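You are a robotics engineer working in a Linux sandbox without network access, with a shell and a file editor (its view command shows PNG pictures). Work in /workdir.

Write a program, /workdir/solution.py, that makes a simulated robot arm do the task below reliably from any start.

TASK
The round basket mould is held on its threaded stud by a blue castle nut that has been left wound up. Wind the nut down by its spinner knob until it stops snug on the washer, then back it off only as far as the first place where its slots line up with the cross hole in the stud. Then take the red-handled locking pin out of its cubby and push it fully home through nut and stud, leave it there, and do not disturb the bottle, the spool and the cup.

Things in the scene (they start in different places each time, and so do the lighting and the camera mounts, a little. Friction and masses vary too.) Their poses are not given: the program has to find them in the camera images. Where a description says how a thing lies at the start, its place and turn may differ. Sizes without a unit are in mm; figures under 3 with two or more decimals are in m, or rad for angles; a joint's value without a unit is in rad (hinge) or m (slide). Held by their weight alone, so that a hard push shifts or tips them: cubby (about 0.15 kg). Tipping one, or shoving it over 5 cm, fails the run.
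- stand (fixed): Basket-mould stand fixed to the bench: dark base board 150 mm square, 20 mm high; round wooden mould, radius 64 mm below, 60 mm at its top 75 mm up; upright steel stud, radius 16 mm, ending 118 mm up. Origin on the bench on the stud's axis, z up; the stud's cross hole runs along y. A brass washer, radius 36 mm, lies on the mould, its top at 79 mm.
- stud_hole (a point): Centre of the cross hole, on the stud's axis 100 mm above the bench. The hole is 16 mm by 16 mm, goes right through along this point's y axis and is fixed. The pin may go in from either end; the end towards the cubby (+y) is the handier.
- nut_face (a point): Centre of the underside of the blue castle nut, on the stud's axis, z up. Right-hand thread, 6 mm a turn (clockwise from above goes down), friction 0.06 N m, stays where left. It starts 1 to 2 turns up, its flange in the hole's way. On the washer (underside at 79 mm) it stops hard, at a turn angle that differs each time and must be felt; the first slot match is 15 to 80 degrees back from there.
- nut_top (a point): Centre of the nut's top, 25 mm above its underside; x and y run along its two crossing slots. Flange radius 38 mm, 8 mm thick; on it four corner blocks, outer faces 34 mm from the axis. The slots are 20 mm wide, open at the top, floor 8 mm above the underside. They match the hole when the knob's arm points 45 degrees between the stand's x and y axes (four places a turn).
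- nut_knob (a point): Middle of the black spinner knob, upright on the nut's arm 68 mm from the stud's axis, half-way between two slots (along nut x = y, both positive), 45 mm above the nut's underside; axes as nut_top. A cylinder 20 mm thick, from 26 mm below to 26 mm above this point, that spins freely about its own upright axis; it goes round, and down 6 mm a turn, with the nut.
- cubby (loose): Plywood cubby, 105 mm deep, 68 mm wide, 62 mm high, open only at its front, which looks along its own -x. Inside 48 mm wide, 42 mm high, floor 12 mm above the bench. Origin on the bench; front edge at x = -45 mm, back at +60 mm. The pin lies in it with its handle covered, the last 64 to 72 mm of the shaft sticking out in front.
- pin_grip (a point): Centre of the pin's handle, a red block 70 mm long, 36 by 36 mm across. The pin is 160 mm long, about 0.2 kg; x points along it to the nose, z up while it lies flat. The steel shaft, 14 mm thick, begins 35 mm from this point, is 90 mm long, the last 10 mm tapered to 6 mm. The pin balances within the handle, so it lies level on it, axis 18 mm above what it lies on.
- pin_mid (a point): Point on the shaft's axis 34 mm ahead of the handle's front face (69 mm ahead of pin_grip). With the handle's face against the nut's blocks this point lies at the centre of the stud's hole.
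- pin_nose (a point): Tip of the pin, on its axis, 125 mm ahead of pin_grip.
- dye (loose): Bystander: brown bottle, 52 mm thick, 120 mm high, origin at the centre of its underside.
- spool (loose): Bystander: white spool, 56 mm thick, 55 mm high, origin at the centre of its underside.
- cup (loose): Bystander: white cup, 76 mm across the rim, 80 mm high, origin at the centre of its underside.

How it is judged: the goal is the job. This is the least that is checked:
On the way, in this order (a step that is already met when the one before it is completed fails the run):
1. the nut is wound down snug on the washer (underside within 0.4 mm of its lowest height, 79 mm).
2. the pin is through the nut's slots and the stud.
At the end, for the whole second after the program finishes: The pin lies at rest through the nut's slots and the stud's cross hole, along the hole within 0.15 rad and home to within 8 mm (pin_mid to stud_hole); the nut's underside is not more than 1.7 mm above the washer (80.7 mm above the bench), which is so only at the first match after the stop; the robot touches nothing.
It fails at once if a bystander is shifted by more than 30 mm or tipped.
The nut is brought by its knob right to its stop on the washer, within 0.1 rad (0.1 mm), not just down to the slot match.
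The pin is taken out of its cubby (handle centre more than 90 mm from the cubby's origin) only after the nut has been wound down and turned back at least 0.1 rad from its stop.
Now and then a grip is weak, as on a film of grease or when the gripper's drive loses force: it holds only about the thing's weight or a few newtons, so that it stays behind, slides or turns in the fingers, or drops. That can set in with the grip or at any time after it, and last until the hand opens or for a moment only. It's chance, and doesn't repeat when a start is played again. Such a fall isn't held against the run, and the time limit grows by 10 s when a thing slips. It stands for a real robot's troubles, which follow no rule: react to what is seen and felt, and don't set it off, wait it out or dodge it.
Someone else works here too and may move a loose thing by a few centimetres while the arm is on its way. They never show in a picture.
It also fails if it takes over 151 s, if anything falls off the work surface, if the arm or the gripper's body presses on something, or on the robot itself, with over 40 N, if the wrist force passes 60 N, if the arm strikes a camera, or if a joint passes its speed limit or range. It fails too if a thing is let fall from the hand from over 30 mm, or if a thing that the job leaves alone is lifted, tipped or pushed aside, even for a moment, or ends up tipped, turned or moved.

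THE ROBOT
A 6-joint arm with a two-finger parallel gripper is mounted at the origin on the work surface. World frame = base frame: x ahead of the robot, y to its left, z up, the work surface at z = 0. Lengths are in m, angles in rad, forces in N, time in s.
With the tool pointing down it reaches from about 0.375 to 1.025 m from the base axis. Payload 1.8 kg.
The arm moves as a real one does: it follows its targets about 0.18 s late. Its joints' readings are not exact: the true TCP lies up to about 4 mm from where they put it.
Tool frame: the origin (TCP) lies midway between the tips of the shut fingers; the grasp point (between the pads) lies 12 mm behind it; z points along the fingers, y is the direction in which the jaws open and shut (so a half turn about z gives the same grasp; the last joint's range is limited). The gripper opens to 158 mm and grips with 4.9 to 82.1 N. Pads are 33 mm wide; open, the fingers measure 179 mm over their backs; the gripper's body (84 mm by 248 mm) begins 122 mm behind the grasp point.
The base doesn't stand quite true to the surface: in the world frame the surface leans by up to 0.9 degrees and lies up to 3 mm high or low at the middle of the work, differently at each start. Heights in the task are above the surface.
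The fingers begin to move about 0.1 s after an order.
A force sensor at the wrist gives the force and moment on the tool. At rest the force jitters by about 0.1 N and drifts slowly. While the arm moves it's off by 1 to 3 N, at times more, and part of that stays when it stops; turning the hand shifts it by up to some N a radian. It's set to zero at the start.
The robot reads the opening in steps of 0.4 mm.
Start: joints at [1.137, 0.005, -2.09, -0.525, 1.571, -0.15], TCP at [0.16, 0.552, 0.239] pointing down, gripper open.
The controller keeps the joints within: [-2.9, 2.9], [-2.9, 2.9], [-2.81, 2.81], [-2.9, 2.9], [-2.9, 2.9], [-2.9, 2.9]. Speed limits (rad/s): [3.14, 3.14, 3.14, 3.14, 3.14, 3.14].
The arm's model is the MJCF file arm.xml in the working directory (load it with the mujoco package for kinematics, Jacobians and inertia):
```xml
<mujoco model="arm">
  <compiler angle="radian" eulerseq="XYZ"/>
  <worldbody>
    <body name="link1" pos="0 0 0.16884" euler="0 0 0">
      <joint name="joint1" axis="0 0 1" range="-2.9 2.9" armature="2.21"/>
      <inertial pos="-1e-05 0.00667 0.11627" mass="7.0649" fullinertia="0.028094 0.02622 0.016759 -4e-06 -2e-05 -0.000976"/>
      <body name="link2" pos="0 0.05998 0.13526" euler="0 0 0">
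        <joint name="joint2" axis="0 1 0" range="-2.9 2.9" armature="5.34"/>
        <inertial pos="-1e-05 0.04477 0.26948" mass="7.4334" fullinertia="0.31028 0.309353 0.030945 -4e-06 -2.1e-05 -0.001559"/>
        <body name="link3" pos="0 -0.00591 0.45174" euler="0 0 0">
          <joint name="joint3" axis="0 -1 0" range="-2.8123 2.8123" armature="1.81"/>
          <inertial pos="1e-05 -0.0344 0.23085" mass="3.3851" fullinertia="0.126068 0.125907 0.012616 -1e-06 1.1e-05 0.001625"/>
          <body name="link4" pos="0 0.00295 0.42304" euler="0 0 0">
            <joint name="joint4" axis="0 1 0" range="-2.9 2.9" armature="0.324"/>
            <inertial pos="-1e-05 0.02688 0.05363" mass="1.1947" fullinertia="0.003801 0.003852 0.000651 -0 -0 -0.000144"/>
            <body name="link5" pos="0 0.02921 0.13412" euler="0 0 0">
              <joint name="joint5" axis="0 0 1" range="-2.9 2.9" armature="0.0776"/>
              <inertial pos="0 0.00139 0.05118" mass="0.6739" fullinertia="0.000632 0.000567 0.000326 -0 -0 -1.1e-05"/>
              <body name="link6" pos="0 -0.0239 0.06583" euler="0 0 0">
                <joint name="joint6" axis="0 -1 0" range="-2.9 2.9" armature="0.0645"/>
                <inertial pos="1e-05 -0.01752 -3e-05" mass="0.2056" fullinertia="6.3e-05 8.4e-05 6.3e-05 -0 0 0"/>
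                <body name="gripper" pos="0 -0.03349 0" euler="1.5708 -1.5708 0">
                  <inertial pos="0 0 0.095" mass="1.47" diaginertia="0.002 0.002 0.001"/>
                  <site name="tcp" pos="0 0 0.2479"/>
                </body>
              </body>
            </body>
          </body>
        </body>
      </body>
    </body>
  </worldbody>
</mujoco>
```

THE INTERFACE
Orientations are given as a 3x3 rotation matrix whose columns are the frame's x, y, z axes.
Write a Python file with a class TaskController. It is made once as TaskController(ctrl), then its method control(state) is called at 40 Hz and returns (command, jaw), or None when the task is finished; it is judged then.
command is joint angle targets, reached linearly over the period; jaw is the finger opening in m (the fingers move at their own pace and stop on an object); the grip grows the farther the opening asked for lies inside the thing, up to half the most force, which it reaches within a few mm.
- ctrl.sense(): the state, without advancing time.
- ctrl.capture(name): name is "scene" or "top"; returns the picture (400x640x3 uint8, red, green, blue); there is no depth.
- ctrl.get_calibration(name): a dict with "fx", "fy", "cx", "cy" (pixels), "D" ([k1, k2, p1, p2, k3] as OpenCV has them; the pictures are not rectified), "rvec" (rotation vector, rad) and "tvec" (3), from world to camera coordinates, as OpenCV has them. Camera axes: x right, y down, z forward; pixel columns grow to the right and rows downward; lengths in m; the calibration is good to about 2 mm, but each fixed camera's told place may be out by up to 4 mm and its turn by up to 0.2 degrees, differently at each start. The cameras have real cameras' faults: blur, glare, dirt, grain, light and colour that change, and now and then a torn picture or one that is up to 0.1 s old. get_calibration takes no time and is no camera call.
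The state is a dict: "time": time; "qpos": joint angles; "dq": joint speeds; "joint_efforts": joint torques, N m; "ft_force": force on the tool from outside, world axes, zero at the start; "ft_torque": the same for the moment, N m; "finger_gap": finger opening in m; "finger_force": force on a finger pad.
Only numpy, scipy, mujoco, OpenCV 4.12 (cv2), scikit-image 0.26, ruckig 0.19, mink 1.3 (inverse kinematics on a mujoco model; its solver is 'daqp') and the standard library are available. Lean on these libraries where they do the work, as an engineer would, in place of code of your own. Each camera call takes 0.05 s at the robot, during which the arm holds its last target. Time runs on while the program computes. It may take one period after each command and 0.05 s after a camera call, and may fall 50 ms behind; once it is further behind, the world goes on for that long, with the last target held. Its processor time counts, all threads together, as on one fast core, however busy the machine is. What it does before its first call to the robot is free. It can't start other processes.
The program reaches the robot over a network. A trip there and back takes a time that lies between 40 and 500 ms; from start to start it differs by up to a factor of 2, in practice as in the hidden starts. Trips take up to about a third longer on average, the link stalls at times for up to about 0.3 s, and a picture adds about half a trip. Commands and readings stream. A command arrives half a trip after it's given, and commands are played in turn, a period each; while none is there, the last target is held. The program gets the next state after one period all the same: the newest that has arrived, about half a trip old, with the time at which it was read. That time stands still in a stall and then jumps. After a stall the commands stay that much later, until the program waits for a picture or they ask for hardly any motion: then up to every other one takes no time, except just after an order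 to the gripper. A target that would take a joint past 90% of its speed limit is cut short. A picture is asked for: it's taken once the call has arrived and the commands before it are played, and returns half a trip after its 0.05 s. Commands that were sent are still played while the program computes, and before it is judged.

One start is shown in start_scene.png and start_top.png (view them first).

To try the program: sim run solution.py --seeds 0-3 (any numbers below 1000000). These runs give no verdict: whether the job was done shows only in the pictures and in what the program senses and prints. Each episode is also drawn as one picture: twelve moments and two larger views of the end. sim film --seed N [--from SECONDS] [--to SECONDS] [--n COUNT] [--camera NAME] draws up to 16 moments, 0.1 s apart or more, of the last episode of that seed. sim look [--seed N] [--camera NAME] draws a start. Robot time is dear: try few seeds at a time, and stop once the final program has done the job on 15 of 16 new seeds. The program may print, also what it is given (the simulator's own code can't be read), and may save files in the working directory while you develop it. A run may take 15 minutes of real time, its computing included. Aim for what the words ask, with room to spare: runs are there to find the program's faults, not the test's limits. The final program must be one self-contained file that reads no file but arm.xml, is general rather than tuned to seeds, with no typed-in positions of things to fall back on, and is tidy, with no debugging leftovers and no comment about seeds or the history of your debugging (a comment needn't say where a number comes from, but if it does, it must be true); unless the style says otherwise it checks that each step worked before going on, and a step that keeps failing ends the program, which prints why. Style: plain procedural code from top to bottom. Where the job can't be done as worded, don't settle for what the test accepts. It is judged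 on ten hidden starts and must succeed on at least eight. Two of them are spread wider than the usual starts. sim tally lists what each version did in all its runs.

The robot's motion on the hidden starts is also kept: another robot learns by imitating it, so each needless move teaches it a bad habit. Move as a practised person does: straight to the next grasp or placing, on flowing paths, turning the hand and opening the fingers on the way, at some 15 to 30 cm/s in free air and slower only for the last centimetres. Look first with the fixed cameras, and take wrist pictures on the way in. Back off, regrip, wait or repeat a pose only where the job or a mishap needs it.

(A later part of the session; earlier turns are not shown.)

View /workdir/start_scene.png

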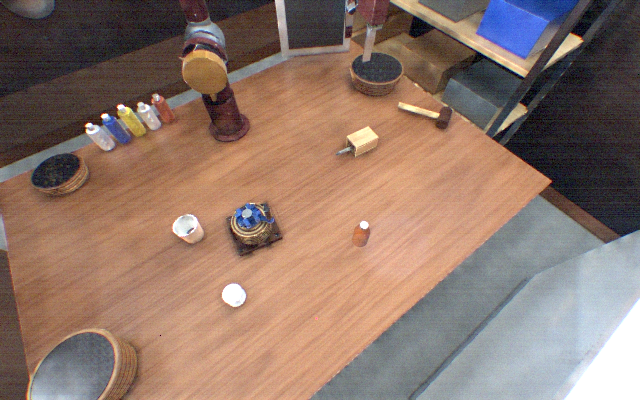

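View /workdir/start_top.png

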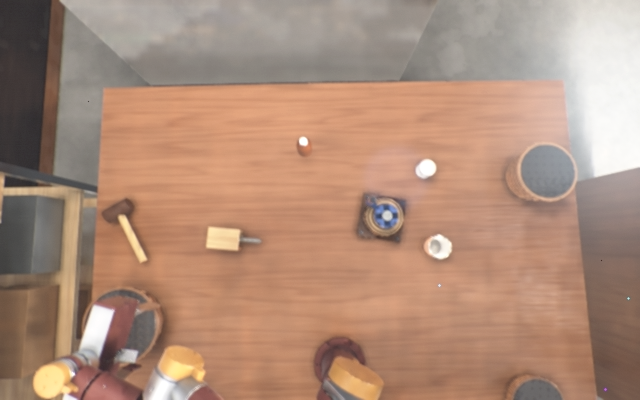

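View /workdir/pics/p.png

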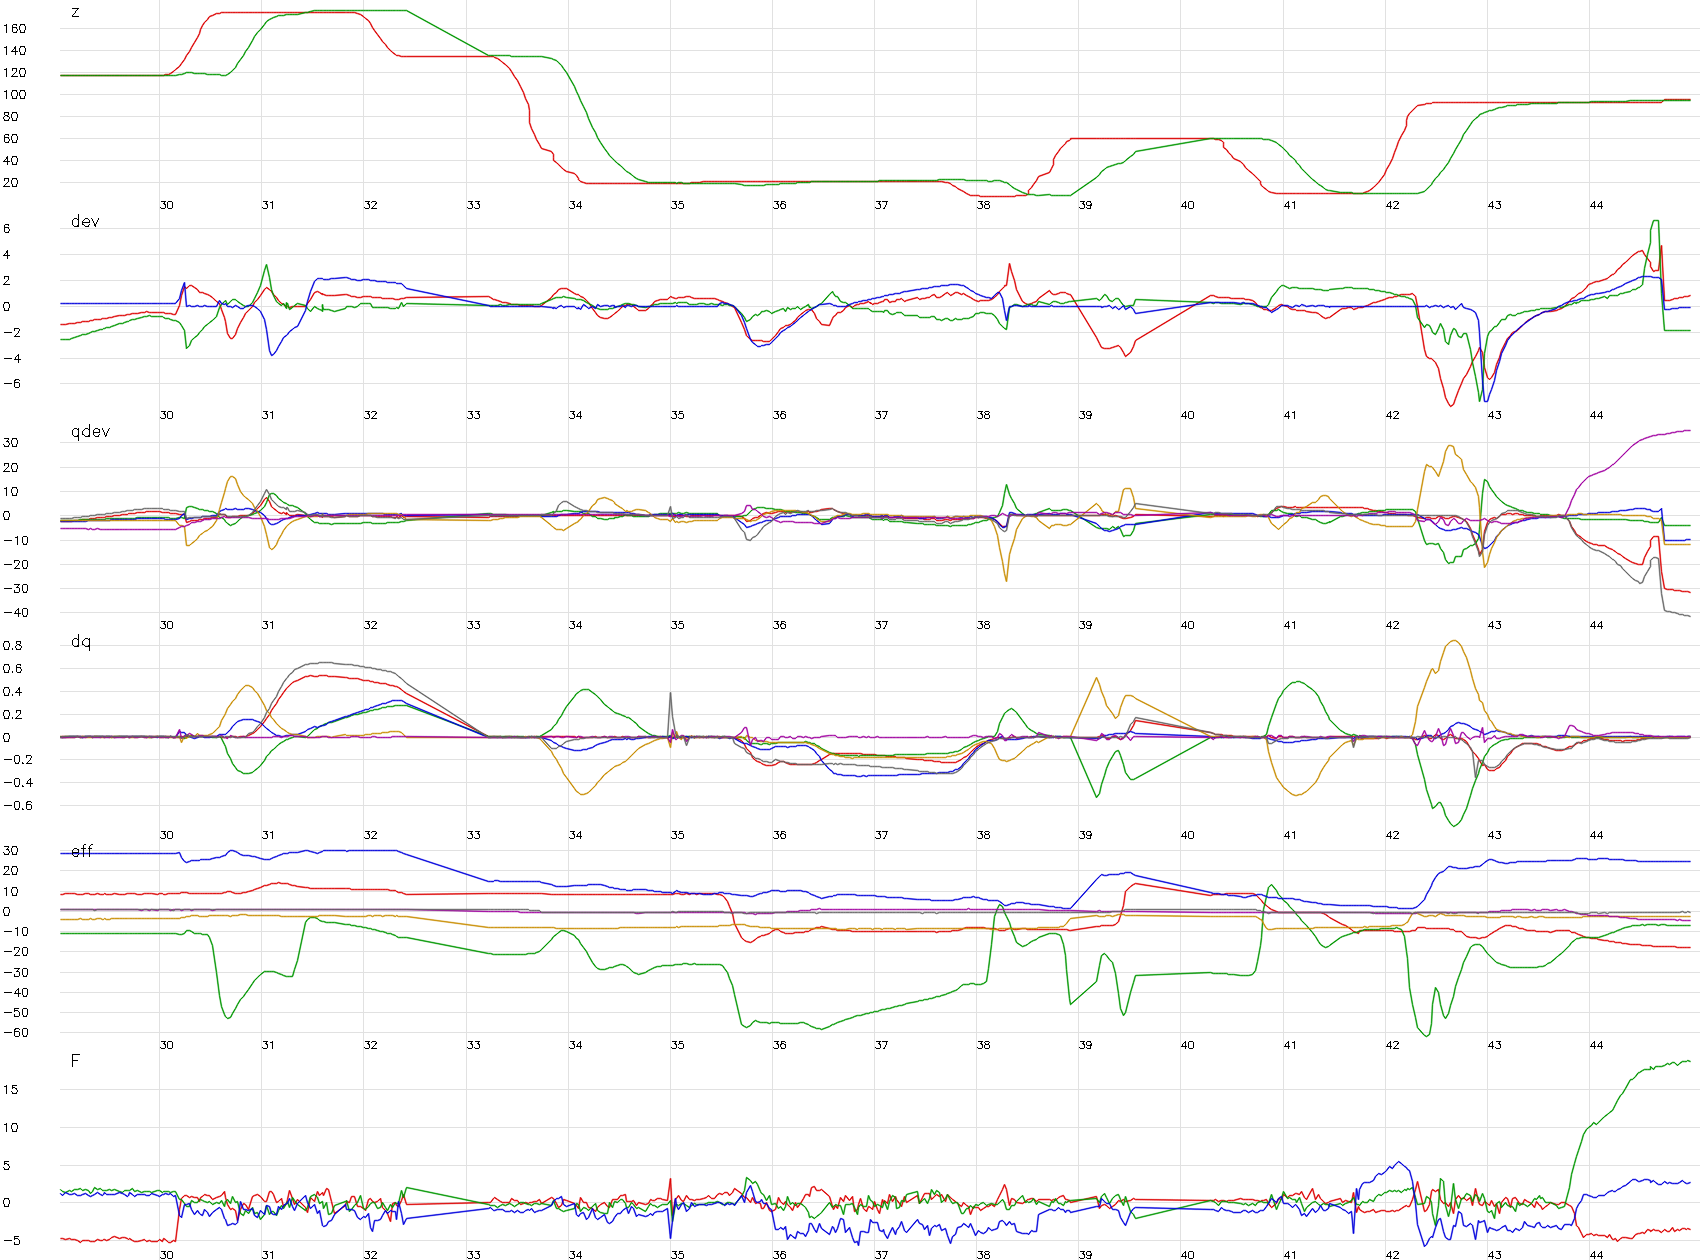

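```bash
cd /workdir; python - <<'E'
s=open('solution.py').read()
def rep(a,b):
    global s
    assert s.count(a)==1,(s.count(a),a); s=s.replace(a,b)
def between(a,b,new):
    global s
    i=s.index(a); j=s.index(b,i); s=s[:i]+new+s[j:]

between("# The hand (m, m/s, N).","# The part of the bench",'''# The hand (m, m/s, N).
SHAFT_DEPTH = 0.011       # how far behind the fingertips the shaft's axis is held
HANDLE_DEPTH = 0.008      # the same for the handle
HANDLE_GRIP_BACK = 0.008  # the handle is held behind its centre, which keeps the fingers off the knob
OVER_STAND = 0.185
FREE_SPEED = 0.28
LIFT_SPEED = 0.16
NEAR_SPEED = 0.08
KNOCK_FORCE = 25.0

# Feedback arrives up to a second late. Where a hard stop may come, the target is therefore never
# more than this far ahead of the last reported position, which bounds the force on the stop.
WIND_LEAD = 0.019
PUSH_LEAD = 0.017

''')

between("def survey(arm):","# ---------------------------------------------------------------- room",'''def survey(arm):
    """Finds everything on the bench, and how far apart the two cameras see it."""
    for attempt in range(4):
        views = look(arm, *CAMERAS)
        stand, seen_at, share = find_stand(views)
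        if share.min() > 0.3 and np.linalg.norm(seen_at[0] - seen_at[1]) < 0.022:
            offsets = seen_at - stand[:2]
        elif attempt > 0 and share.max() > 0.35:
            stand, offsets = find_stand([views[np.argmax(share)]])[0], np.zeros((2, 2))
        else:
            continue
        cubby, share = find_cubby(views, distance_from(stand[:2]) > 0.15, np.radians(np.arange(0, 360, 12)))
        if share > 0.4:
            arm.camera_offset = dict(zip(CAMERAS, offsets))
            scene = SimpleNamespace(stand=stand, cubby=cubby)
            scene.bystanders = find_bystanders(views, open_bench(scene))
            return scene
    raise GiveUp("the stand and the cubby were not both found in the pictures")


def open_bench(scene):
    shaft_xy = scene.cubby[:2] + 0.085 * unit(scene.cubby[2])
    return (distance_from(scene.stand[:2]) > 0.085) & (distance_from(scene.cubby[:2]) > 0.075) & (distance_from(shaft_xy) > 0.040)


def update_cubby(scene, views):
    """Looks for the cubby near where it was; returns how far it has moved."""
    cubby, share = find_cubby(views, distance_from(scene.cubby[:2]) < 0.09, scene.cubby[2] + np.radians(np.arange(-24, 25, 12)))
    if share < 0.3:
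        raise Mishap("the cubby is not to be seen")
    moved, scene.cubby = np.linalg.norm(cubby[:2] - scene.cubby[:2]), cubby
    return moved


def update_bystanders(scene, view):
    """Follows a bystander whose white top is in view but no longer where it was."""
    for i, (xy, radius, top) in enumerate(scene.bystanders):
        z, size = (top, 0.014) if top > HOLE_Z else (0.062, 0.032)
        score = spots(plan_view(view, z)[..., 2], size)
        near = best_cell(score * open_bench(scene) * (distance_from(xy) < 0.06))
        u, v = project(view, at_height(xy, z)).astype(int)
        if view.clear[v, u] and sample(score, xy[None])[0] < 0.4 * sample(score, near[None])[0]:
            scene.bystanders[i] = near, radius, top


''')
rep('''PERIOD = 0.025
''','''PERIOD = 0.025
CAMERAS = ("top", "scene")
''')
between("def find_knob(","def find_cubby(",'''def find_knob(views, stand, spread):
    """Direction of the knob's arm, searched within `spread` of where it was last."""
    guesses = [stand + [0, 0, 0, a, 0] for a in np.arange(-spread, spread + 0.01, 0.1)]
    pose, _, share = fit_shape(views, stand_shape, best_guess(views, stand_shape, guesses), STAND_STEP, [0.003, 0.003, 0, 1, 0])
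    if share.max() < 0.25:
        raise Mishap("the nut is not to be seen")
    return pose[3]


''')
between("def find_pin(","def find_bystanders(",'''def find_pin(views, allowed):
    """The pin by its red handle, wherever it lies; None if no handle shows."""
    heights = np.arange(0.030, 0.125, 0.015)
    red = [[spots(np.maximum(plan[..., 0] - plan[..., 1], 0), 0.022) * allowed for plan in (plan_view(view, z) for view in views)]
           for z in heights]
    joint = [np.min(pair, axis=0) + 0.2 * np.max(pair, axis=0) for pair in red]
    level = np.argmax([score.max() * (1 - z) for score, z in zip(joint, heights)])
    if joint[level].max() < 0.04:
        return None
    centre = at_height(best_cell(joint[level]), max(heights[level] - 0.012, PIN_AXIS_Z))
    guess = best_guess(views, pin_shape, [np.r_[centre, heading, 0] for heading in np.radians(np.arange(0, 360, 10))])
    guess = best_guess(views, pin_shape, [guess + np.r_[d * pin_axis(guess), 0, rise] for d in (-0.012, 0, 0.012) for rise in (-0.3, 0, 0.3)])
    return fit_pin(views, guess)[0]


def find_depth(views, scene):
    """How far the pin in the hole is from home; None if it is not there."""
    guess = best_guess(views, pinned_shape, [np.r_[scene.stand, scene.side, short] for short in np.arange(0, 0.061, 0.005)])
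    pose, _, share = fit_shape(views, pinned_shape, guess, STAND_STEP + [0.04, 0.003], [0.003, 0.003, 0, 0.1, 0, 0.03, 0.05])
    bare = [explained(cut_patch(view, pinned_shape(pose, view.eye)), stand_shape, pose[:5]) for view in views]
    return pose[6] if max(share - bare) > 0.03 else None


''')
between("def room(","def choose_side(",'''def room(scene, handle_xy, heading, grip_ahead, height, ignore=""):
    """Least clearance of a level pin, and of the hand that holds it `grip_ahead` of the handle's centre,
    for arrays of places and headings. `height` is that of the pin's axis."""
    def spread(local):
        along, across = np.array(local).T
        c, s = np.cos(heading)[..., None], np.sin(heading)[..., None]
        return handle_xy[..., None, :] + np.stack([along * c - across * s, along * s + across * c], axis=-1)

    pin = spread([(x, y) for x in (-0.035, 0, 0.035) for y in (-0.018, 0.018)]
                 + [(x, y) for x in (0.060, 0.082, 0.104, 0.125) for y in (-0.007, 0.007)])
    fingers = spread([(grip_ahead + x, y) for x in (-0.017, 0.017) for y in (-0.034, 0.034)])
    both = np.concatenate([pin, fingers], axis=-2)
    centre, knob = scene.stand[:2], scene.stand[:2] + KNOB_ORBIT * unit(scene.stand[3])
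    gaps = [np.linalg.norm(both - xy, axis=-1) - radius for xy, radius, top in scene.bystanders if top > height - 0.025]
    if height < HOLE_Z:
        body = spread([(grip_ahead + x, y) for x in (-0.042, 0.042) for y in np.linspace(-0.124, 0.124, 13)])
        gaps.append(np.linalg.norm(both - centre, axis=-1) - 0.064)
        gaps.append(box_distance(fingers if height > 0.030 else both, centre, scene.stand[2], 0.075))
        gaps.append(np.linalg.norm(body - knob, axis=-1) - 0.012)
        if ignore != "cubby":
            gaps.append(box_distance(both, scene.cubby[:2] - 0.0075 * unit(scene.cubby[2]), scene.cubby[2], [0.0525, 0.034]))
    elif ignore != "nut":
        gaps += [np.linalg.norm(both - centre, axis=-1) - 0.036, np.linalg.norm(both - knob, axis=-1) - 0.014]
    return np.min([gap.min(-1) for gap in gaps], axis=0)


''')
rep("-HANDLE_GRIP_BACK, HOLE_Z).min()\n             for side","-HANDLE_GRIP_BACK, HOLE_Z, \"nut\").min()\n             for side")
rep("with_cubby=False","\"cubby\"")
rep('''    side = scene.stand[2] + np.pi / 2
    ideal''','''    side = scene.stand[2] + np.pi / 2 if slide else scene.side
    ideal''')
rep("[0.8], [6.0]","[0.7], [4.0]")

between("def watch(","def profile(",'''def watch(arm, force_limit):
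    """Raises a Mishap on a knock or when what is held is lost."""
    if np.linalg.norm(arm.force) > force_limit:
        raise Mishap("the hand met something")
    if arm.held and abs(arm.state["finger_gap"] - arm.held) > 0.003:
        raise Mishap("the grip slipped")
    if arm.must_stay_level and arm.state["finger_force"] < 30:
        raise Mishap("the grip went slack, so the pin may have turned in it")


''')
rep("def follow(arm, poses, force_limit=FORCE_LIMIT)","def follow(arm, poses, force_limit=KNOCK_FORCE)")
rep('''def travel(arm, *legs):
    yield from follow(arm, route(arm.pose, legs))''','''def travel(arm, *legs, force_limit=KNOCK_FORCE):
    yield from follow(arm, route(arm.pose, legs), force_limit)''')
rep("legs = [(raised(arm.pose, z), FREE_SPEED, 0.025)]","legs = [(raised(arm.pose, z), LIFT_SPEED, 0.022)]")

between("def grip(","# ---------------------------------------------------------------- the nut",'''def grip(arm, width, what):
    """Closes on a thing, once more if the grip is slack. The time the fingers take to report is a
    measure of the feedback's delay."""
    yield from hold(arm, 0.1)
    for _ in range(3):
        arm.jaw, closed = width - 0.008, 0
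        for tick in range(round(3 / PERIOD)):
            yield from follow(arm, [arm.pose], 40)
            gap = arm.state["finger_gap"]
            if gap < width - 0.004:
                raise Mishap(f"the fingers missed the {what}")
            closed += gap < width + 0.002
            if closed and arm.state["finger_force"] > 35:
                arm.held, arm.delay = width, np.clip(tick * PERIOD, 0.5, 0.9)
                return
            if closed > 12:
                break
        if not closed:
            break
        yield from let_go(arm, width + 0.016)
        while arm.state["finger_gap"] < width + 0.003 and tick < 6 / PERIOD:
            yield from send(arm, arm.pose)
            tick += 1
    raise Mishap(f"no firm grip on the {what}")


def let_go(arm, opening):
    arm.jaw, arm.held, arm.must_stay_level = opening, None, False
    yield from hold(arm, 0.2)


def give_way(arm):
    """After a mishap: takes the target back to the hand if it presses on something, and lets the reports catch up."""
    arm.held, arm.must_stay_level = None, False
    for _ in range(2):
        if np.linalg.norm(arm.force) > 12:
            yield from send(arm, np.r_[arm.at[:3] + 0.0001 * arm.force, arm.pose[3]])
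        yield from hold(arm, arm.delay)
        if np.linalg.norm(arm.force) < 12:
            return


def feeling_speed(arm, ahead, lead):
    """Speed of a target that is `ahead` of the reported position and has to stay within `lead` of it."""
    return 0.85 * lead / arm.delay * np.clip((lead - ahead) / 0.003, 0, 1)


''')

between("def wind_down(","def pin_in_cubby(",'''def wind_down(arm, scene, orbit):
    """Cranks clockwise until the stop is felt and returns its angle; briskly as far as the stop cannot come."""
    target, safe, speed = orbit.angle, scene.safe_angle, 0.0
    for _ in range(round(60 / PERIOD)):
        angle = scene.stand[3] = track_orbit(arm, orbit)
        if arm.force[:2] @ unit(angle + np.pi / 2) > (12 if angle < safe + 0.3 else 25):
            return angle
        watch(arm, 45)
        if angle < safe - 2.5 * np.pi:
            break
        wanted = feeling_speed(arm, (min(angle, safe) - target) * KNOB_ORBIT, WIND_LEAD)
        wanted = min(0.14, np.sqrt(wanted ** 2 + 0.4 * max(target - safe, 0) * KNOB_ORBIT))
        speed += np.clip(wanted - speed, -0.5 * PERIOD, 0.15 * PERIOD)
        target -= speed * PERIOD / KNOB_ORBIT
        yield from send(arm, knob_pose(orbit, target))
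    raise GiveUp("no stop was felt in winding the nut down")


def turn_to(arm, scene, orbit, goal):
    """Brings the knob's arm to the goal angle. The last correction goes by the knob's place across
    the jaws, which a slip along the pads cannot falsify."""
    start = orbit.angle
    trim = 0.012 * np.sign(goal - start)
    for share in profile(abs(goal - start) * KNOB_ORBIT, NEAR_SPEED):
        yield from follow(arm, [knob_pose(orbit, start + share * (goal + trim - start))], 58)
    jaws, still = unit(orbit.yaw + np.pi / 2), 0
    for tick in range(round(6 / PERIOD)):
        before = arm.at
        yield from follow(arm, [knob_pose(orbit, goal + trim)], 58)
        error = (knob_pose(orbit, goal) - arm.at)[:2] @ jaws / (KNOB_ORBIT * unit(goal + np.pi / 2) @ jaws)
        scene.stand[3] = orbit.angle = goal - np.clip(error, -0.5, 0.5)
        still = still + 1 if np.linalg.norm((arm.at - before)[:2]) < 0.0002 else 0
        if abs(error) < 0.03 and still > 1:
            return
        if still > 3 and tick * PERIOD > arm.delay:
            trim += 1.2 * PERIOD * np.clip(error, -0.06, 0.06)
    raise Mishap("the nut did not come to the slot match")


def set_nut(arm, scene):
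    """Winds the nut to its stop, unless that has been felt already, and turns it back to the first match."""
    orbit = yield from take_knob(arm, scene)
    if scene.match is None:
        stop = yield from wind_down(arm, scene, orbit)
        if stop > scene.safe_angle + 0.3:
            raise Mishap("the nut stuck on its way down")
        scene.match = stop + 0.12 + (scene.stand[2] + np.pi / 4 - stop - 0.12) % (np.pi / 2)
        scene.stand[4] = NUT_SEAT_Z + THREAD_PITCH * (scene.match - stop) / (2 * np.pi)
        # The circle gives the stud's place across the jaws better than the cameras do.
        jaws = unit(orbit.yaw + np.pi / 2)
        correction = jaws * (jaws @ (orbit.centre - scene.stand[:2]))
        scene.stand[:2] += correction
        scene.cubby[:2] += correction
        scene.bystanders = [(xy + correction, radius, top) for xy, radius, top in scene.bystanders]
        arm.camera_offset = {name: offset - correction for name, offset in arm.camera_offset.items()}
    yield from turn_to(arm, scene, orbit, scene.match)
    yield from let_go(arm, 0.044)


def set_nut_with_retries(arm, scene):
    for _ in range(5):
        try:
            yield from set_nut(arm, scene)
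            return
        except Mishap as mishap:
            print(f"At the nut: {mishap}; trying again.")
        yield from give_way(arm)
        yield from let_go(arm, 0.052)
        beside = np.r_[scene.stand[:2] + 0.11 * unit(scene.stand[2] + np.pi / 2), OVER_STAND, arm.pose[3]]
        yield from travel(arm, *across(arm, beside, OVER_STAND, 0), force_limit=58)
        scene.stand[3] = find_knob(look(arm, *CAMERAS), scene.stand, 1.2)
    raise GiveUp("the nut could not be wound down and brought to the slot match")


# ---------------------------------------------------------------- the pin

''')
between("def pin_in_cubby(","# ---------------------------------------------------------------- the job",'''def pin_in_cubby(cubby):
    heading = cubby[2] + cubby[5]
    return np.r_[cubby[:2] + turn(cubby[2]) @ cubby[3:5] - PIN_NOSE * unit(heading), CUBBY_FLOOR + PIN_AXIS_Z, heading, 0]


def pin_in_hole(scene, short):
    return np.r_[scene.stand[:2] + (PIN_MID + short) * unit(scene.side), HOLE_Z - 0.003, scene.side + np.pi, 0]


def short_of_home(scene, pin):
    return (pin[:2] - scene.stand[:2]) @ unit(scene.side) - PIN_MID


def pin_state(scene, pin):
    """One of "covered", "flat", "askew", "in hole" and "home"."""
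    end = pin[:2] - HANDLE_HALF * pin_axis(pin)[:2]
    depth, beside = (end - scene.cubby[:2]) @ turn(scene.cubby[2])
    if -0.070 < depth < CUBBY_FRONT + 0.002 and abs(beside) < 0.028 and pin[2] < 0.050:
        return "covered"
    ahead, beside = (scene.stand[:2] - pin[:2]) @ turn(pin[3])
    if pin[2] > 0.075 and 0 < ahead < PIN_NOSE + 0.006 and abs(beside) < 0.012 and abs(wrap(pin[3] - scene.side - np.pi)) < 0.2:
        return "home" if short_of_home(scene, pin) < 0.005 else "in hole"
    return "flat" if pin[2] < PIN_AXIS_Z + 0.010 and abs(pin[4]) < 0.10 else "askew"


def shaft_grasp(arm, scene, pin):
    """Hand pose on the bare shaft, near the cubby's front, and how far ahead of the handle's centre that is."""
    front = CUBBY_FRONT - (pin[:2] - scene.cubby[:2]) @ unit(scene.cubby[2])
    ahead = max(front + 0.028, HANDLE_HALF + 0.026)
    point = pin[:3] + ahead * pin_axis(pin)
    return np.r_[point[:2], max(point[2] - SHAFT_DEPTH, 0.007), hand_yaw(arm, pin[3], point[:2])], ahead


def handle_grasp(arm, pin):
    point = pin[:3] - HANDLE_GRIP_BACK * pin_axis(pin)
    return np.r_[point[:2], max(point[2], PIN_AXIS_Z) - HANDLE_DEPTH, hand_yaw(arm, pin[3], point[:2])]


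def go_to_cubby(arm, scene):
    """Brings the hand over the pin's shaft. A picture from there shows whether the slots are in line and
    whether anything has been moved; if it shows a surprise, both cameras look again."""
    goal, _ = shaft_grasp(arm, scene, pin_in_cubby(scene.cubby))
    yield from travel(arm, *across(arm, goal, OVER_STAND - 0.010, 0.07), (raised(goal, 0.090), FREE_SPEED, 0))
    for cameras in (("scene",), CAMERAS, CAMERAS):
        views = look(arm, *cameras)
        try:
            scene.stand[3] = find_knob(views, scene.stand, 0.3)
            moved = update_cubby(scene, views)
        except Mishap:
            continue
        if len(views) > 1 or (moved < 0.006 and abs(scene.stand[3] - scene.match) < MATCH_TOLERANCE):
            update_bystanders(scene, views[-1])
            return
    raise GiveUp("the nut or the cubby is not to be seen any more")


def see_laid_pin(arm, scene, expected):
    """Lets go, rises to just over the handle and returns the pin as seen from there."""
    yield from let_go(arm, 0.060)
    over = np.r_[handle_grasp(arm, expected)[:2], 0.060, arm.pose[3]]
    yield from travel(arm, (raised(arm.pose, 0.060), LIFT_SPEED, 0.03), (over, FREE_SPEED, 0), force_limit=45)
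    arm.held = None
    views = look(arm, "scene")
    guesses = [expected + np.r_[d * unit(expected[3]), 0, 0, 0] for d in np.arange(-0.045, 0.021, 0.005)]
    pin, share = fit_pin(views, best_guess(views, pin_shape, guesses))
    beside = (pin - expected)[:2] @ unit(expected[3] + np.pi / 2)
    if share < 0.3 or abs(pin[3] - expected[3]) > 0.15 or abs(beside) > 0.008 or pin_state(scene, pin) != "flat":
        raise Mishap("the pin does not lie where it was put")
    if arm.retrying:
        scene.stand[3] = find_knob(views, scene.stand, 0.4)
    return pin


def draw_pin(arm, scene, pin):
    """Draws the pin out by its shaft and, in the same sweep, lays it on the bench near the stand."""
    goal, ahead = shaft_grasp(arm, scene, pin)
    places, headings, (rest, rest_heading, _) = plan_draw(scene, pin, ahead)
    arm.jaw = 0.044
    yield from travel(arm, *over(arm, goal), *down_to(goal))
    yield from grip(arm, 0.014, "shaft")
    twist = goal[3] - pin[3]
    way = np.c_[places + ahead * unit(headings).T, np.full(len(places), goal[2] + 0.003), headings + twist]
    way[0] = goal
    laid = np.r_[rest + ahead * unit(rest_heading), PIN_AXIS_Z - SHAFT_DEPTH + 0.001, rest_heading + twist]
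    glide = min(0.030 / np.linalg.norm((laid - way[-1])[:2]), 0.5)
    way = np.vstack([way, raised(laid + glide * (way[-1] - laid), way[-1, 2]), laid])
    run = np.r_[0, np.cumsum(np.hypot(np.linalg.norm(np.diff(way[:, :3], axis=0), axis=1), 0.12 * np.diff(way[:, 3])))]
    poses = np.array([np.interp(profile(run[-1], LIFT_SPEED) * run[-1], run, column) for column in way.T]).T
    yield from follow(arm, uniform_filter1d(np.vstack([poses, np.tile(laid, (4, 1))]), 7, axis=0, mode="nearest"))
    return (yield from see_laid_pin(arm, scene, np.r_[rest, PIN_AXIS_Z, rest_heading, 0]))


def take_handle(arm, pin):
    goal = handle_grasp(arm, pin)
    arm.jaw = 0.062 if pin[2] < 0.075 else 0.054
    yield from travel(arm, *over(arm, goal), *down_to(goal))
    yield from grip(arm, 0.036, "handle")
    arm.pin_twist = goal[3] - pin[3]


def holding_pose(arm, handle_xy, heading, z):
    """Hand pose that puts the pin, held by its handle, at this place."""
    xy = handle_xy - HANDLE_GRIP_BACK * unit(heading)
    return np.r_[xy, z, bearing(xy) + wrap(heading + arm.pin_twist - bearing(xy))]


def hole_pose(arm, scene, nose_out, z):
    """Hand pose with the pin in line with the hole and its nose `nose_out` from the stud's axis."""
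    return holding_pose(arm, scene.stand[:2] + (nose_out + PIN_NOSE) * unit(scene.side), scene.side + np.pi, z)


def free_at_hole_height(arm, scene, goal):
    poses = np.linspace(arm.pose, goal, 16)
    headings = poses[:, 3] - arm.pin_twist
    return room(scene, poses[:, :2] + HANDLE_GRIP_BACK * unit(headings).T, headings, -HANDLE_GRIP_BACK, HOLE_Z).min() > 0.010


def carry_to_hole(arm, scene):
    """Lifts the pin by the hole's height above the bench that it lay on, and brings its nose before the slot."""
    goal = hole_pose(arm, scene, 0.050, arm.at[2] + HOLE_Z - PIN_AXIS_Z)
    arm.must_stay_level = True
    if free_at_hole_height(arm, scene, goal):
        yield from travel(arm, (raised(arm.pose, goal[2]), LIFT_SPEED, 0.018), (goal, FREE_SPEED, 0))
    else:
        yield from travel(arm, *across(arm, goal, OVER_STAND, 0.008), *down_to(goal))


def push_in(arm, scene):
    """Pushes the pin along the hole, giving way sideways and in height, until something stops it.
    Returns how far short of home that is."""
    line = hole_pose(arm, scene, 0, arm.pose[2])
    inward, sideways = -unit(scene.side), unit(scene.side + np.pi / 2)
    home = PIN_NOSE - PIN_MID
    start = target = (arm.pose - line)[:2] @ inward
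    speed, drift, zero = 0.0, np.zeros(2), None
    for _ in range(round(20 / PERIOD)):
        depth = (arm.at - line)[:2] @ inward
        off_line = np.array([(arm.at - line)[:2] @ sideways, arm.at[2] - line[2]])
        arrived = zero is not None or (np.abs(off_line).max() < 0.005 and abs(depth - start) < 0.012)
        if arrived and (zero is None or depth < -0.042):
            zero = arm.force.copy() if zero is None else zero + 0.2 * (arm.force - zero)
        force = arm.force - (zero if arrived else arm.force)
        if -force[:2] @ inward > (16 if -0.026 < depth < home - 0.005 else 9) or (arrived and depth > home + 0.007):
            break
        arm.must_stay_level &= not arrived or depth < -0.022
        watch(arm, 45)
        load = np.array([force[:2] @ sideways, force[2]])
        drift += PERIOD * np.array([0.0003, 0.0001]) * (load - np.clip(load, -2.5, 2.5))
        if arrived and -0.046 < depth < -0.018 and np.linalg.norm(force) < 2.5:
            drift -= PERIOD * 0.6 * off_line
        wanted = feeling_speed(arm, target - (max(depth, start) if arrived else start), PUSH_LEAD)
        speed += np.clip(wanted - speed, -0.5 * PERIOD, 0.15 * PERIOD)
        target = min(target + speed * PERIOD, home + 0.014)
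        yield from send(arm, line + np.r_[target * inward + drift[0] * sideways, drift[1], 0])
    yield from send(arm, arm.pose + np.r_[min(depth + 0.002 - target, 0) * inward, 0, 0])
    return home - depth


def insert_pin(arm, scene):
    """Pushes the pin through the stud; if the nose misses the hole, tries a little higher and a little lower."""
    z = arm.pose[2]
    for retry in (0.005, -0.004, None):
        short = yield from push_in(arm, scene)
        if short < 0.036:
            return
        if retry is None or short > 0.084:
            raise Mishap("the pin does not go into the hole")
        print("The nose missed the hole; trying at another height.")
        yield from travel(arm, (hole_pose(arm, scene, 0.028, arm.pose[2]), NEAR_SPEED, 0.003),
                          (hole_pose(arm, scene, 0.028, z + retry), NEAR_SPEED, 0), force_limit=58)
        yield from hold(arm, arm.delay)


def leave_pin(arm, scene):
    """Lets go, rises, and returns the pin as seen in the hole."""
    yield from hold(arm, 0.2)
    yield from let_go(arm, 0.054)
    clear = raised(arm.pose, OVER_STAND)
    yield from travel(arm, (clear, 0.12, 0.04), (clear + np.r_[0.02 * unit(scene.side), 0, 0], FREE_SPEED, 0), force_limit=58)
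    short = find_depth(look(arm, "scene"), scene)
    if short is None or short > 0.005:
        short = find_depth(look(arm, *CAMERAS), scene)
    if short is None:
        raise Mishap("the pin is not seen in the hole")
    return pin_in_hole(scene, short)


def lay_down(arm, scene):
    """Lays the pin, held by its handle, on a free place. Should its nose hang down, the bench levels it;
    backing away while that presses lets the nose slide."""
    xy, heading, _ = choose_rest(scene, arm.pose[:2], arm.pose[3] - arm.pin_twist, -HANDLE_GRIP_BACK, slide=False)
    goal = holding_pose(arm, xy, heading, PIN_AXIS_Z - HANDLE_DEPTH + 0.010)
    arm.held = None
    direct = arm.pose[2] > HOLE_Z - 0.020 and free_at_hole_height(arm, scene, goal)
    yield from travel(arm, *across(arm, goal, arm.pose[2] if direct else OVER_STAND, 0), force_limit=45)
    back, zero = np.zeros(4), arm.force[2]
    for pose in route(arm.pose, [(goal, 0.04, 0)]):
        if arm.force[2] - zero > 8 and np.linalg.norm(back) < 0.015:
            back[:2] -= 0.03 * PERIOD * unit(heading)
        yield from follow(arm, [pose + back], 45)
    yield from hold(arm, 0.1)
    return (yield from see_laid_pin(arm, scene, np.r_[xy + back[:2], PIN_AXIS_Z, heading, 0]))


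def recover_pin(arm, scene):
    """After a mishap: lays the pin down if it is still in the hand, or else makes way for the cameras and finds it."""
    yield from give_way(arm)
    if arm.jaw < 0.036 and abs(arm.state["finger_gap"] - 0.036) < 0.003 and arm.at[2] > 0.030:
        beside, nose_out = (arm.at[:2] - scene.stand[:2]) @ turn(scene.side - np.pi / 2) - [0, PIN_NOSE + HANDLE_GRIP_BACK]
        at_hole = abs(beside) < 0.015 and abs(arm.at[2] - HOLE_Z) < 0.025 and nose_out < 0.075
        if at_hole and nose_out > -0.020:
            yield from travel(arm, (hole_pose(arm, scene, 0.080, arm.pose[2]), NEAR_SPEED, 0), force_limit=58)
        if not at_hole or nose_out > -0.020:
            return (yield from lay_down(arm, scene))
    yield from let_go(arm, max(arm.state["finger_gap"] + 0.016, 0.044) if arm.jaw < 0.040 else arm.jaw)
    aside = np.r_[0.43 * unit(bearing(scene.stand) - 0.4), 0.24, arm.pose[3]]
    aside[3] = bearing(aside) + np.clip(aside[3] - bearing(aside), -2.3, 2.3)
    yield from travel(arm, *across(arm, aside, aside[2], 0), force_limit=58)
    views = look(arm, *CAMERAS)
    allowed = np.min([distance_from(xy) for xy, _, _ in scene.bystanders], axis=0) > 0.045
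    pin = find_pin(views, allowed & (np.linalg.norm(GRID, axis=2) > 0.3))
    if pin is None:
        update_cubby(scene, views)
        return pin_in_cubby(scene.cubby)
    scene.cubby[:3] = fit_cubby(views, scene.cubby)[0][:3]
    if pin_state(scene, pin) in ("in hole", "home"):
        return pin_in_hole(scene, find_depth(views, scene) or short_of_home(scene, pin))
    scene.stand[3] = find_knob(views, scene.stand, 0.4)
    return pin


def advance_pin(arm, scene, pin):
    """Takes the pin one stage further, and returns it as seen afterwards."""
    state = pin_state(scene, pin)
    if state == "askew":
        yield from take_handle(arm, pin)
        return (yield from lay_down(arm, scene))
    if state != "in hole" and abs(scene.stand[3] - scene.match) > MATCH_TOLERANCE:
        print("The slots are not in line; turning the nut again.")
        yield from set_nut_with_retries(arm, scene)
    if state == "covered":
        return (yield from draw_pin(arm, scene, pin))
    yield from take_handle(arm, pin)
    if state == "flat":
        yield from carry_to_hole(arm, scene)
    yield from insert_pin(arm, scene)
    return (yield from leave_pin(arm, scene))


def bring_pin_home(arm, scene):
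    pin = pin_in_cubby(scene.cubby)
    for _ in range(12):
        try:
            pin = yield from recover_pin(arm, scene) if pin is None else advance_pin(arm, scene, pin)
            if pin_state(scene, pin) == "home":
                return
        except Mishap as mishap:
            print(f"With the pin: {mishap}; trying again.")
            pin, arm.retrying = None, True
    raise GiveUp("the pin could not be brought home")


''')
between("def job(","class TaskController",'''def job(ctrl, state):
    pose = hand_pose(state["qpos"])
    arm = SimpleNamespace(ctrl=ctrl, state=state, q=np.array(state["qpos"]), pose=pose, at=pose, force=np.zeros(3),
                          jaw=state["finger_gap"], held=None, must_stay_level=False, pin_twist=0.0, delay=0.9,
                          retrying=False, camera_offset={name: np.zeros(2) for name in CAMERAS})
    try:
        scene = survey(arm)
        # The nut starts at least one turn above its stop.
        scene.safe_angle, scene.match = scene.stand[3] - 2 * np.pi + 0.05, None
        yield from set_nut_with_retries(arm, scene)
        yield from go_to_cubby(arm, scene)
        scene.side = choose_side(scene)
        yield from bring_pin_home(arm, scene)
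        print("Done: the nut is set and the pin is home.")
    except (GiveUp, Mishap) as reason:
        print(f"Stopped: {reason}.")


''')
rep('''def down_to(goal):''','''def over(arm, goal):
    """Legs to above a grasp: at the present height if it is close by, else over everything on the bench."""
    near = np.linalg.norm((goal - arm.pose)[:2]) < 0.06 and arm.pose[2] > goal[2] + 0.035
    return across(arm, goal, arm.pose[2] if near else OVER_STAND, 0.012)


def down_to(goal):''')
rep("""    over = np.r_[handle_grasp(arm, expected)[:2], 0.060, arm.pose[3]]
    yield from travel(arm, (raised(arm.pose, 0.060), LIFT_SPEED, 0.03), (over, FREE_SPEED, 0), force_limit=45)
    arm.held = None
""","""    above = np.r_[handle_grasp(arm, expected)[:2], 0.060, arm.pose[3]]
    yield from travel(arm, (raised(arm.pose, 0.060), LIFT_SPEED, 0.03), (above, FREE_SPEED, 0), force_limit=45)
""")
rep("import ruckig\n","import ruckig\nfrom scipy.ndimage import uniform_filter1d\n")
rep("PIN_MID = 0.069\n","PIN_MID = 0.069\nMATCH_TOLERANCE = 0.10  # rad; within this the pin's taper brings the slots into line\n")
open('solution.py','w').write(s)
E
sed -i "s/'push_home'/'push_in'/g; s/'recover')/'recover_pin','go_to_cubby')/; s/tn=(a\[3\]+2\*np.pi-.1-r)/tn=(sc.safe_angle+2*np.pi-.05-r)/" dev/hook.py
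python - <<'E'
from solution import *
arm=SimpleNamespace(q=np.array([1.137, 0.005, -2.09, -0.525, 1.571, -0.15]),jaw=0)
for r,z in [(.4,.2),(.37,.12),(.35,.12),(.33,.12),(.31,.12),(.37,.01),(.35,.01),(.35,.19),(.33,.19)]:
    for _ in range(20): next(send(arm,[r,0,z,1.5]))
    print(r,z,arm.q.round(2))
E
bash dev/go.sh 0 8 11
```

```text
0.4 0.2 [-0.22 -0.39 -2.5  -0.54  1.57 -1.72]
0.37 0.12 [-0.24 -0.28 -2.68 -0.83  1.57 -1.74]
0.35 0.12 [-0.25 -0.35 -2.72 -0.8   1.57 -1.75]
0.33 0.12 [-0.26 -0.44 -2.76 -0.75  1.57 -1.76]
0.31 0.12 [-0.28 -0.53 -2.78 -0.69  1.57 -1.78]
0.37 0.01 [-0.24  0.29 -2.78 -1.5   1.57 -1.74]
0.35 0.01 [-0.25  0.28 -2.78 -1.54  1.57 -1.75]
0.35 0.19 [-0.25 -0.55 -2.6  -0.47  1.57 -1.75]
0.33 0.19 [-0.26 -0.63 -2.63 -0.42  1.57 -1.76]
seed 0: ran (140.48 s, 5.94 s of it while the program computed)
  peaks (forces smoothed over 0.04 s; joint_speed as a share of its limit): {'wrist_N': 45.63, 'joint_speed': 0.4}
  printed:
          find_stand (array([ 0.6642, -0.0403, -0.3423,  1.649 ,  0.0887]), array([0.5642, 0.546 ], dtype=float32)) cpu 0.36
          find_cubby (array([ 0.5808,  0.3154,  4.7862,  0.1153, -0.0004,  0.0037]), np.float32(0.8959516)) cpu 0.34
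      0.0-  7.1 take_knob peak 4 
      7.1- 25.6 wind_down peak 17 -8.084918723968546
       turns 1.549 true z 88.3 seen z 88.7  centre err [-0.3  0.4] backoff deg 38.6
     25.6- 27.2 turn_to peak 46 
      0.0- 27.4 set_nut peak 46 
       match -7.410835668572534 [ 0.6638 -0.0402 -0.3423 -7.4251  0.0796]
          find_knob -7.387417291199932 cpu 0.06
          find_cubby (array([ 0.5866,  0.2752,  5.1601,  0.1131,  0.0014, -0.0061]), np.float32(0.1948452)) cpu 0.12
          find_knob -7.399055800480386 cpu 0.10
          find_cubby (array([ 0.6009,  0.2671,  4.9869,  0.113 ,  0.003 , -0.0068]), np.float32(0.63257515)) cpu 0.17
     27.4- 30.1 go_to_cubby peak 8 
          choose_side -1.9130485247903966 cpu 0.00
          plan_draw (array([0.6302, 0.1777]), np.float64(4.980091058744256), (array([0.6999, 0.1805]), np.float64(4.3701367823891895), np.float64(0.11237986664407819))) cpu 0.05
    With the pin: the fingers missed the shaft; trying again.
          find_pin None cpu 0.08
          find_cubby (array([ 0.5772,  0.3231,  4.8698,  0.115 , -0.009 , -0.0314]), np.float32(0.8669829)) cpu 0.21
     35.7- 40.6 recover_pin peak 5 [0.5707 0.3322 0.03   4.8384 0.    ]
          plan_draw (array([0.587 , 0.2295]), np.float64(4.838374894647712), (array([0.6999, 0.1805]), np.float64(4.3701367823891895), np.float64(0.13727391421782228))) cpu 0.05
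          fit_pin (array([0.697 , 0.1749, 0.018 , 4.337 , 0.    ]), np.float32(0.3140989)) cpu 0.01
          find_knob -7.381828068090143 cpu 0.05
     40.6- 50.2 draw_pin peak 6 [0.697  0.1749 0.018  4.337  0.    ]
     50.2- 53.1 take_handle peak 3 
     53.1- 57.7 carry_to_hole peak 7 
     57.7- 65.1 push_in peak 21 0.009592089805937676
       end tcp [ 0.6364 -0.1223  0.0928 -1.915 ] F [-13.7 -15.7   1.6]
          fit_shape (array([ 0.6631, -0.0396, -0.3423, -7.3815,  0.0796, -1.8606,  0.0092]), array([0.4226], dtype=float32)) cpu 0.18
          fit_shape (array([ 0.6636, -0.0397, -0.3423, -7.3966,  0.0796, -1.868 ,  0.0075]), array([0.5348, 0.4271], dtype=float32)) cpu 0.21
     65.1- 66.7 leave_pin peak 28 [ 0.6381 -0.1123  0.097   1.2285  0.    ]
     66.7- 72.1 take_handle peak 6 
     72.1- 73.8 push_in peak 24 0.0066042728802416795
       end tcp [ 0.6365 -0.1192  0.0898 -1.9213] F [ -8.5 -18.1  11.9]
          fit_shape (array([ 0.6631, -0.0395, -0.3423, -7.3796,  0.0796, -1.8916,  0.0076]), array([0.4406], dtype=float32)) cpu 0.11
          fit_shape (array([ 0.6636, -0.0397, -0.3423, -7.3961,  0.0796, -1.9648,  0.0068]), array([0.5444, 0.4278], dtype=float32)) cpu 0.21
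     73.8- 75.3 leave_pin peak 27 [ 0.6383 -0.1116  0.097   1.2285  0.    ]
     75.3- 80.9 take_handle peak 5 
     80.9- 82.5 push_in peak 24 0.006299545197761984
       end tcp [ 0.6366 -0.1189  0.0898 -1.9212] F [ -8.2 -18.3  11.5]
          fit_shape (array([ 0.6631, -0.0392, -0.3423, -7.3807,  0.0796, -1.8944,  0.0069]), array([0.4497], dtype=float32)) cpu 0.15
          fit_shape (array([ 0.6636, -0.0397, -0.3423, -7.3973,  0.0796, -1.9539,  0.0067]), array([0.5407, 0.4473], dtype=float32)) cpu 0.19
     82.5- 84.2 leave_pin peak 27 [ 0.6384 -0.1115  0.097   1.2285  0.    ]
     84.2- 89.5 take_handle peak 5 
     89.5- 91.0 push_in peak 23 0.006142047567029983
       end tcp [ 0.6367 -0.1188  0.0898 -1.9203] F [ -7.6 -18.2  10.8]
          fit_shape (array([ 0.6633, -0.0394, -0.3423, -7.3773,  0.0796, -1.869 ,  0.006 ]), array([0.4436], dtype=float32)) cpu 0.18
          fit_shape (array([ 0.6635, -0.0396, -0.3423, -7.3887,  0.0796, -1.9146,  0.0067]), array([0.5264, 0.4318], dtype=float32)) cpu 0.22
     91.0- 92.4 leave_pin peak 28 [ 0.6384 -0.1115  0.097   1.2285  0.    ]
     92.4- 98.1 take_handle peak 4 
     98.1- 99.7 push_in peak 7 -0.007267692984938734
       end tcp [ 0.64   -0.1054  0.0885 -1.9121] F [-0.1 -4.8 -1. ]
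          fit_shape (array([ 0.6631, -0.0392, -0.3423, -7.3495,  0.0796, -1.8686,  0.0051]), array([0.4329], dtype=float32)) cpu 0.26
          fit_shape (array([ 0.6635, -0.0395, -0.3423, -7.3538,  0.0796, -1.8969,  0.0061]), array([0.5338, 0.4466], dtype=float32)) cpu 0.28
     99.7-101.2 leave_pin peak 5 [ 0.6386 -0.1109  0.097   1.2285  0.    ]
    101.2-106.4 take_handle peak 5 
    106.4-108.1 push_in peak 24 0.00560576896528997
       end tcp [ 0.6368 -0.1182  0.09   -1.9195] F [-10.2 -17.3  13. ]
          fit_shape (array([ 0.6633, -0.0395, -0.3423, -7.3343,  0.0796, -1.8881,  0.0063]), array([0.4639], dtype=float32)) cpu 0.17
          fit_shape (array([ 0.6635, -0.0397, -0.3423, -7.3421,  0.0796, -1.9205,  0.0063]), array([0.5378, 0.4773], dtype=float32)) cpu 0.16
    108.1-109.8 leave_pin peak 28 [ 0.6385 -0.1111  0.097   1.2285  0.    ]
    109.8-115.0 take_handle peak 4 
    115.0-116.5 push_in peak 24 0.005857910725059257
       end tcp [ 0.6368 -0.1186  0.09   -1.9207] F [ -8.7 -17.9  12.4]
          fit_shape (array([ 0.6631, -0.0396, -0.3423, -7.328 ,  0.0796, -1.8939,  0.0062]), array([0.4729], dtype=float32)) cpu 0.36
          fit_shape (array([ 0.6635, -0.0398, -0.3423, -7.3372,  0.0796, -1.9203,  0.0063]), array([0.5356, 0.4624], dtype=float32)) cpu 0.21
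    116.5-118.1 leave_pin peak 28 [ 0.6385 -0.1111  0.097   1.2285  0.    ]
    118.1-123.8 take_handle peak 4 
    123.8-125.3 push_in peak 24 0.005659591815151049
       end tcp [ 0.6369 -0.1184  0.0899 -1.9207] F [ -9.1 -17.8  12.7]
          fit_shape (array([ 0.663 , -0.0397, -0.3423, -7.3262,  0.0796, -1.8929,  0.0051]), array([0.4534], dtype=float32)) cpu 0.17
          fit_shape (array([ 0.6636, -0.0397, -0.3423, -7.3397,  0.0796, -1.9201,  0.0068]), array([0.5304, 0.4291], dtype=float32)) cpu 0.28
    125.3-126.9 leave_pin peak 28 [ 0.6383 -0.1116  0.097   1.2285  0.    ]
    126.9-132.4 take_handle peak 5 
    132.4-133.9 push_in peak 24 0.006269823060393587
       end tcp [ 0.6368 -0.119   0.0901 -1.9203] F [ -8.8 -17.9  12.9]
          fit_shape (array([ 0.6632, -0.0399, -0.3423, -7.3248,  0.0796, -1.8896,  0.0056]), array([0.4481], dtype=float32)) cpu 0.24
          fit_shape (array([ 0.6635, -0.0397, -0.3423, -7.3363,  0.0796, -1.922 ,  0.0067]), array([0.5322, 0.4554], dtype=float32)) cpu 0.28
    133.9-135.4 leave_pin peak 28 [ 0.6384 -0.1115  0.097   1.2285  0.    ]
    Stopped: the pin could not be brought home.
seed 0 drawn, picture: /workdir/pics/film_15_0.png
seed 8: ran (33.03 s, 1.07 s of it while the program computed)
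  peaks (forces smoothed over 0.04 s; joint_speed as a share of its limit): {'wrist_N': 39.15, 'joint_speed': 0.26}
  printed:
          find_stand (array([ 0.4863, -0.0425,  0.2034,  0.119 ,  0.0846]), array([0.7629, 0.5548], dtype=float32)) cpu 0.24
          find_cubby (array([ 0.5292,  0.3352,  4.6775,  0.1156, -0.0043, -0.013 ]), np.float32(0.8113765)) cpu 0.23
      0.0-  7.0 take_knob peak 10 
      7.0- 19.9 wind_down peak 29 -7.868088601142315
       turns 1.271 true z 86.6 seen z 84.6  centre err [-2.2 -1.5] backoff deg 57.5
     19.9- 23.4 turn_to peak 37 
      0.0- 23.7 set_nut peak 37 
       match -6.865183489796961 [ 0.4839 -0.043   0.2034 -6.8935  0.08  ]
          find_knob -6.8476993637075125 cpu 0.05
          find_cubby (array([ 0.5524,  0.3038,  4.5592,  0.1128, -0.0034,  0.0046]), np.float32(0.16147232)) cpu 0.09
          find_knob -6.844840026903514 cpu 0.09
          find_cubby (array([ 0.5624,  0.2982,  4.4209,  0.1122, -0.0006, -0.001 ]), np.float32(0.058182955)) cpu 0.15
          find_knob -6.846446372876677 cpu 0.11
          find_cubby (array([ 0.566 ,  0.2985,  4.3708,  0.1124,  0.    , -0.0004]), np.float32(0.04813248)) cpu 0.21
    Stopped: the nut or the cubby is not to be seen any more.
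seed 8 drawn, picture: /workdir/pics/film_16_8.png
seed 11: ran (108.83 s, 5.24 s of it while the program computed)
  peaks (forces smoothed over 0.04 s; joint_speed as a share of its limit): {'wrist_N': 51.91, 'joint_speed': 0.35}
  printed:
          find_stand (array([ 0.5194, -0.0238, -0.3293,  2.7289,  0.089 ]), array([0.7941, 0.5499], dtype=float32)) cpu 0.26
          find_cubby (array([0.5215, 0.2451, 4.7835, 0.1155, 0.0021, 0.0024]), np.float32(0.8126104)) cpu 0.26
      0.0-  5.8 take_knob peak 5 
      5.8- 27.2 wind_down peak 40 -8.613526248538532
       turns 1.805 true z 89.8 seen z 89.0  centre err [1.2 0.2] backoff deg 69.7
     27.2- 29.3 turn_to peak 52 
      0.0- 29.5 set_nut peak 52 
       match -7.397875507335343 [ 0.5204 -0.0242 -0.3293 -7.3747  0.0802]
          find_knob -7.340172915840074 cpu 0.04
          find_cubby (array([ 0.539 ,  0.2446,  4.6846,  0.1123, -0.0058,  0.0232]), np.float32(0.46594417)) cpu 0.09
          find_knob -7.345884259950297 cpu 0.09
          find_cubby (array([0.5497, 0.2255, 4.817 , 0.1119, 0.0011, 0.0021]), np.float32(0.26174492)) cpu 0.18
          find_knob -7.354710983348986 cpu 0.12
          find_cubby (array([0.5526, 0.2272, 4.7716, 0.1119, 0.0009, 0.0008]), np.float32(0.33176315)) cpu 0.20
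     29.5- 31.7 go_to_cubby peak 7 
          choose_side 1.2415042900365887 cpu 0.00
          plan_draw (array([0.579, 0.13 ]), np.float64(5.3724772053392424), (array([0.6164, 0.1332]), np.float64(5.383096943626381), np.float64(0.16637754582665581))) cpu 0.37
    With the pin: the fingers missed the shaft; trying again.
          find_pin None cpu 0.09
          find_cubby (array([ 0.5211,  0.2516,  4.8024,  0.113 , -0.0054, -0.0551]), np.float32(0.7863771)) cpu 0.23
     38.0- 42.3 recover_pin peak 5 [0.5215 0.2635 0.03   4.7474 0.    ]
          plan_draw (array([0.5515, 0.1542]), np.float64(5.347356447286972), (array([0.5851, 0.1651]), np.float64(4.983096943626381), np.float64(0.1073639239829363))) cpu 0.41
          fit_pin (array([0.5824, 0.1605, 0.018 , 4.9849, 0.    ]), np.float32(0.48047775)) cpu 0.04
          find_knob -7.339285856776418 cpu 0.08
     42.3- 51.4 draw_pin peak 13 [0.5824 0.1605 0.018  4.9849 0.    ]
     51.4- 53.8 take_handle peak 3 
     53.8- 55.4 carry_to_hole peak 5 
     55.4- 61.8 push_in peak 11 0.0024943726145057674
       end tcp [0.5458 0.0511 0.094  1.2455] F [ 0.9  9.8 -3.8]
          fit_shape (array([ 0.5205, -0.024 , -0.3293, -7.3432,  0.0802,  1.1302,  0.006 ]), array([0.4383], dtype=float32)) cpu 0.19
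          fit_shape (array([ 0.5204, -0.0245, -0.3293, -7.3423,  0.0802,  1.148 ,  0.0069]), array([0.7318, 0.4407], dtype=float32)) cpu 0.52
     61.8- 63.3 leave_pin peak 19 [0.5449 0.0477 0.097  4.3831 0.    ]
     63.3- 67.7 take_handle peak 3 
     67.7- 68.8 push_in peak 19 0.0058699595983246824
       end tcp [0.5472 0.0542 0.0899 1.2469] F [ 3.8 15.2  9.7]
          fit_shape (array([ 0.5204, -0.0241, -0.3293, -7.3366,  0.0802,  1.1383,  0.0062]), array([0.4522], dtype=float32)) cpu 0.13
          fit_shape (array([ 0.5205, -0.0249, -0.3293, -7.3343,  0.0802,  1.1426,  0.0063]), array([0.6609, 0.4446], dtype=float32)) cpu 0.74
     68.8- 70.5 leave_pin peak 22 [0.5447 0.0471 0.097  4.3831 0.    ]
     70.5- 75.1 take_handle peak 3 
     75.1- 76.3 push_in peak 21 0.00572447819213312
       end tcp [0.547  0.0541 0.0901 1.248 ] F [ 4.2 17.1  9.3]
          fit_shape (array([ 0.5205, -0.0241, -0.3293, -7.3274,  0.0802,  1.1541,  0.0061]), array([0.4427], dtype=float32)) cpu 0.15
          fit_shape (array([ 0.5205, -0.0246, -0.3293, -7.332 ,  0.0802,  1.1552,  0.0062]), array([0.6881, 0.4451], dtype=float32)) cpu 0.36
     76.3- 77.9 leave_pin peak 23 [0.5447 0.047  0.097  4.3831 0.    ]
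     77.9- 82.4 take_handle peak 3 
     82.4- 83.6 push_in peak 19 0.005836046085847618
       end tcp [0.5472 0.0542 0.0899 1.247 ] F [ 4.2 16.   9.7]
          fit_shape (array([ 0.5203, -0.024 , -0.3293, -7.323 ,  0.0802,  1.171 ,  0.006 ]), array([0.4675], dtype=float32)) cpu 0.16
          fit_shape (array([ 0.5204, -0.0247, -0.3293, -7.32  ,  0.0802,  1.1813,  0.0066]), array([0.7132, 0.4555], dtype=float32)) cpu 0.27
     83.6- 85.2 leave_pin peak 22 [0.5448 0.0473 0.097  4.3831 0.    ]
     85.2- 89.6 take_handle peak 5 
     89.6- 90.9 push_in peak 19 0.006152364898890865
       end tcp [0.5473 0.0545 0.0899 1.2463] F [ 3.1 16.3  9.5]
          fit_shape (array([ 0.5205, -0.024 , -0.3293, -7.3162,  0.0802,  1.2045,  0.0059]), array([0.4502], dtype=float32)) cpu 0.18
          fit_shape (array([ 0.5206, -0.0245, -0.3293, -7.3163,  0.0802,  1.2127,  0.0059]), array([0.6606, 0.4411], dtype=float32)) cpu 0.24
     90.9- 92.4 leave_pin peak 22 [0.5446 0.0467 0.097  4.3831 0.    ]
     92.4- 96.6 take_handle peak 4 
     96.6- 97.8 push_in peak 19 0.0055122912185328055
       end tcp [0.5471 0.0539 0.0899 1.2462] F [ 2.2 15.9  9.8]
          fit_shape (array([ 0.5203, -0.0239, -0.3293, -7.2996,  0.0802,  1.233 ,  0.0055]), array([0.4857], dtype=float32)) cpu 0.16
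          fit_shape (array([ 0.5204, -0.0244, -0.3293, -7.295 ,  0.0802,  1.2365,  0.0056]), array([0.7396, 0.4903], dtype=float32)) cpu 0.26
     97.8- 99.3 leave_pin peak 22 [0.5445 0.0464 0.097  4.3831 0.    ]
     99.3-103.6 take_handle peak 4 
    103.6-104.9 push_in peak 20 0.005344034365465079
       end tcp [0.5471 0.0537 0.0899 1.2461] F [ 1.4 16.6 10.9]
          fit_shape (array([ 0.5202, -0.0239, -0.3293, -7.2984,  0.0802,  1.2613,  0.0048]), array([0.4707], dtype=float32)) cpu 0.17
    104.9-106.4 leave_pin peak 22 [0.5443 0.0457 0.097  4.3831 0.    ]
    Done: the nut is set and the pin is home.
seed 11 drawn, picture: /workdir/pics/film_17_11.png
```

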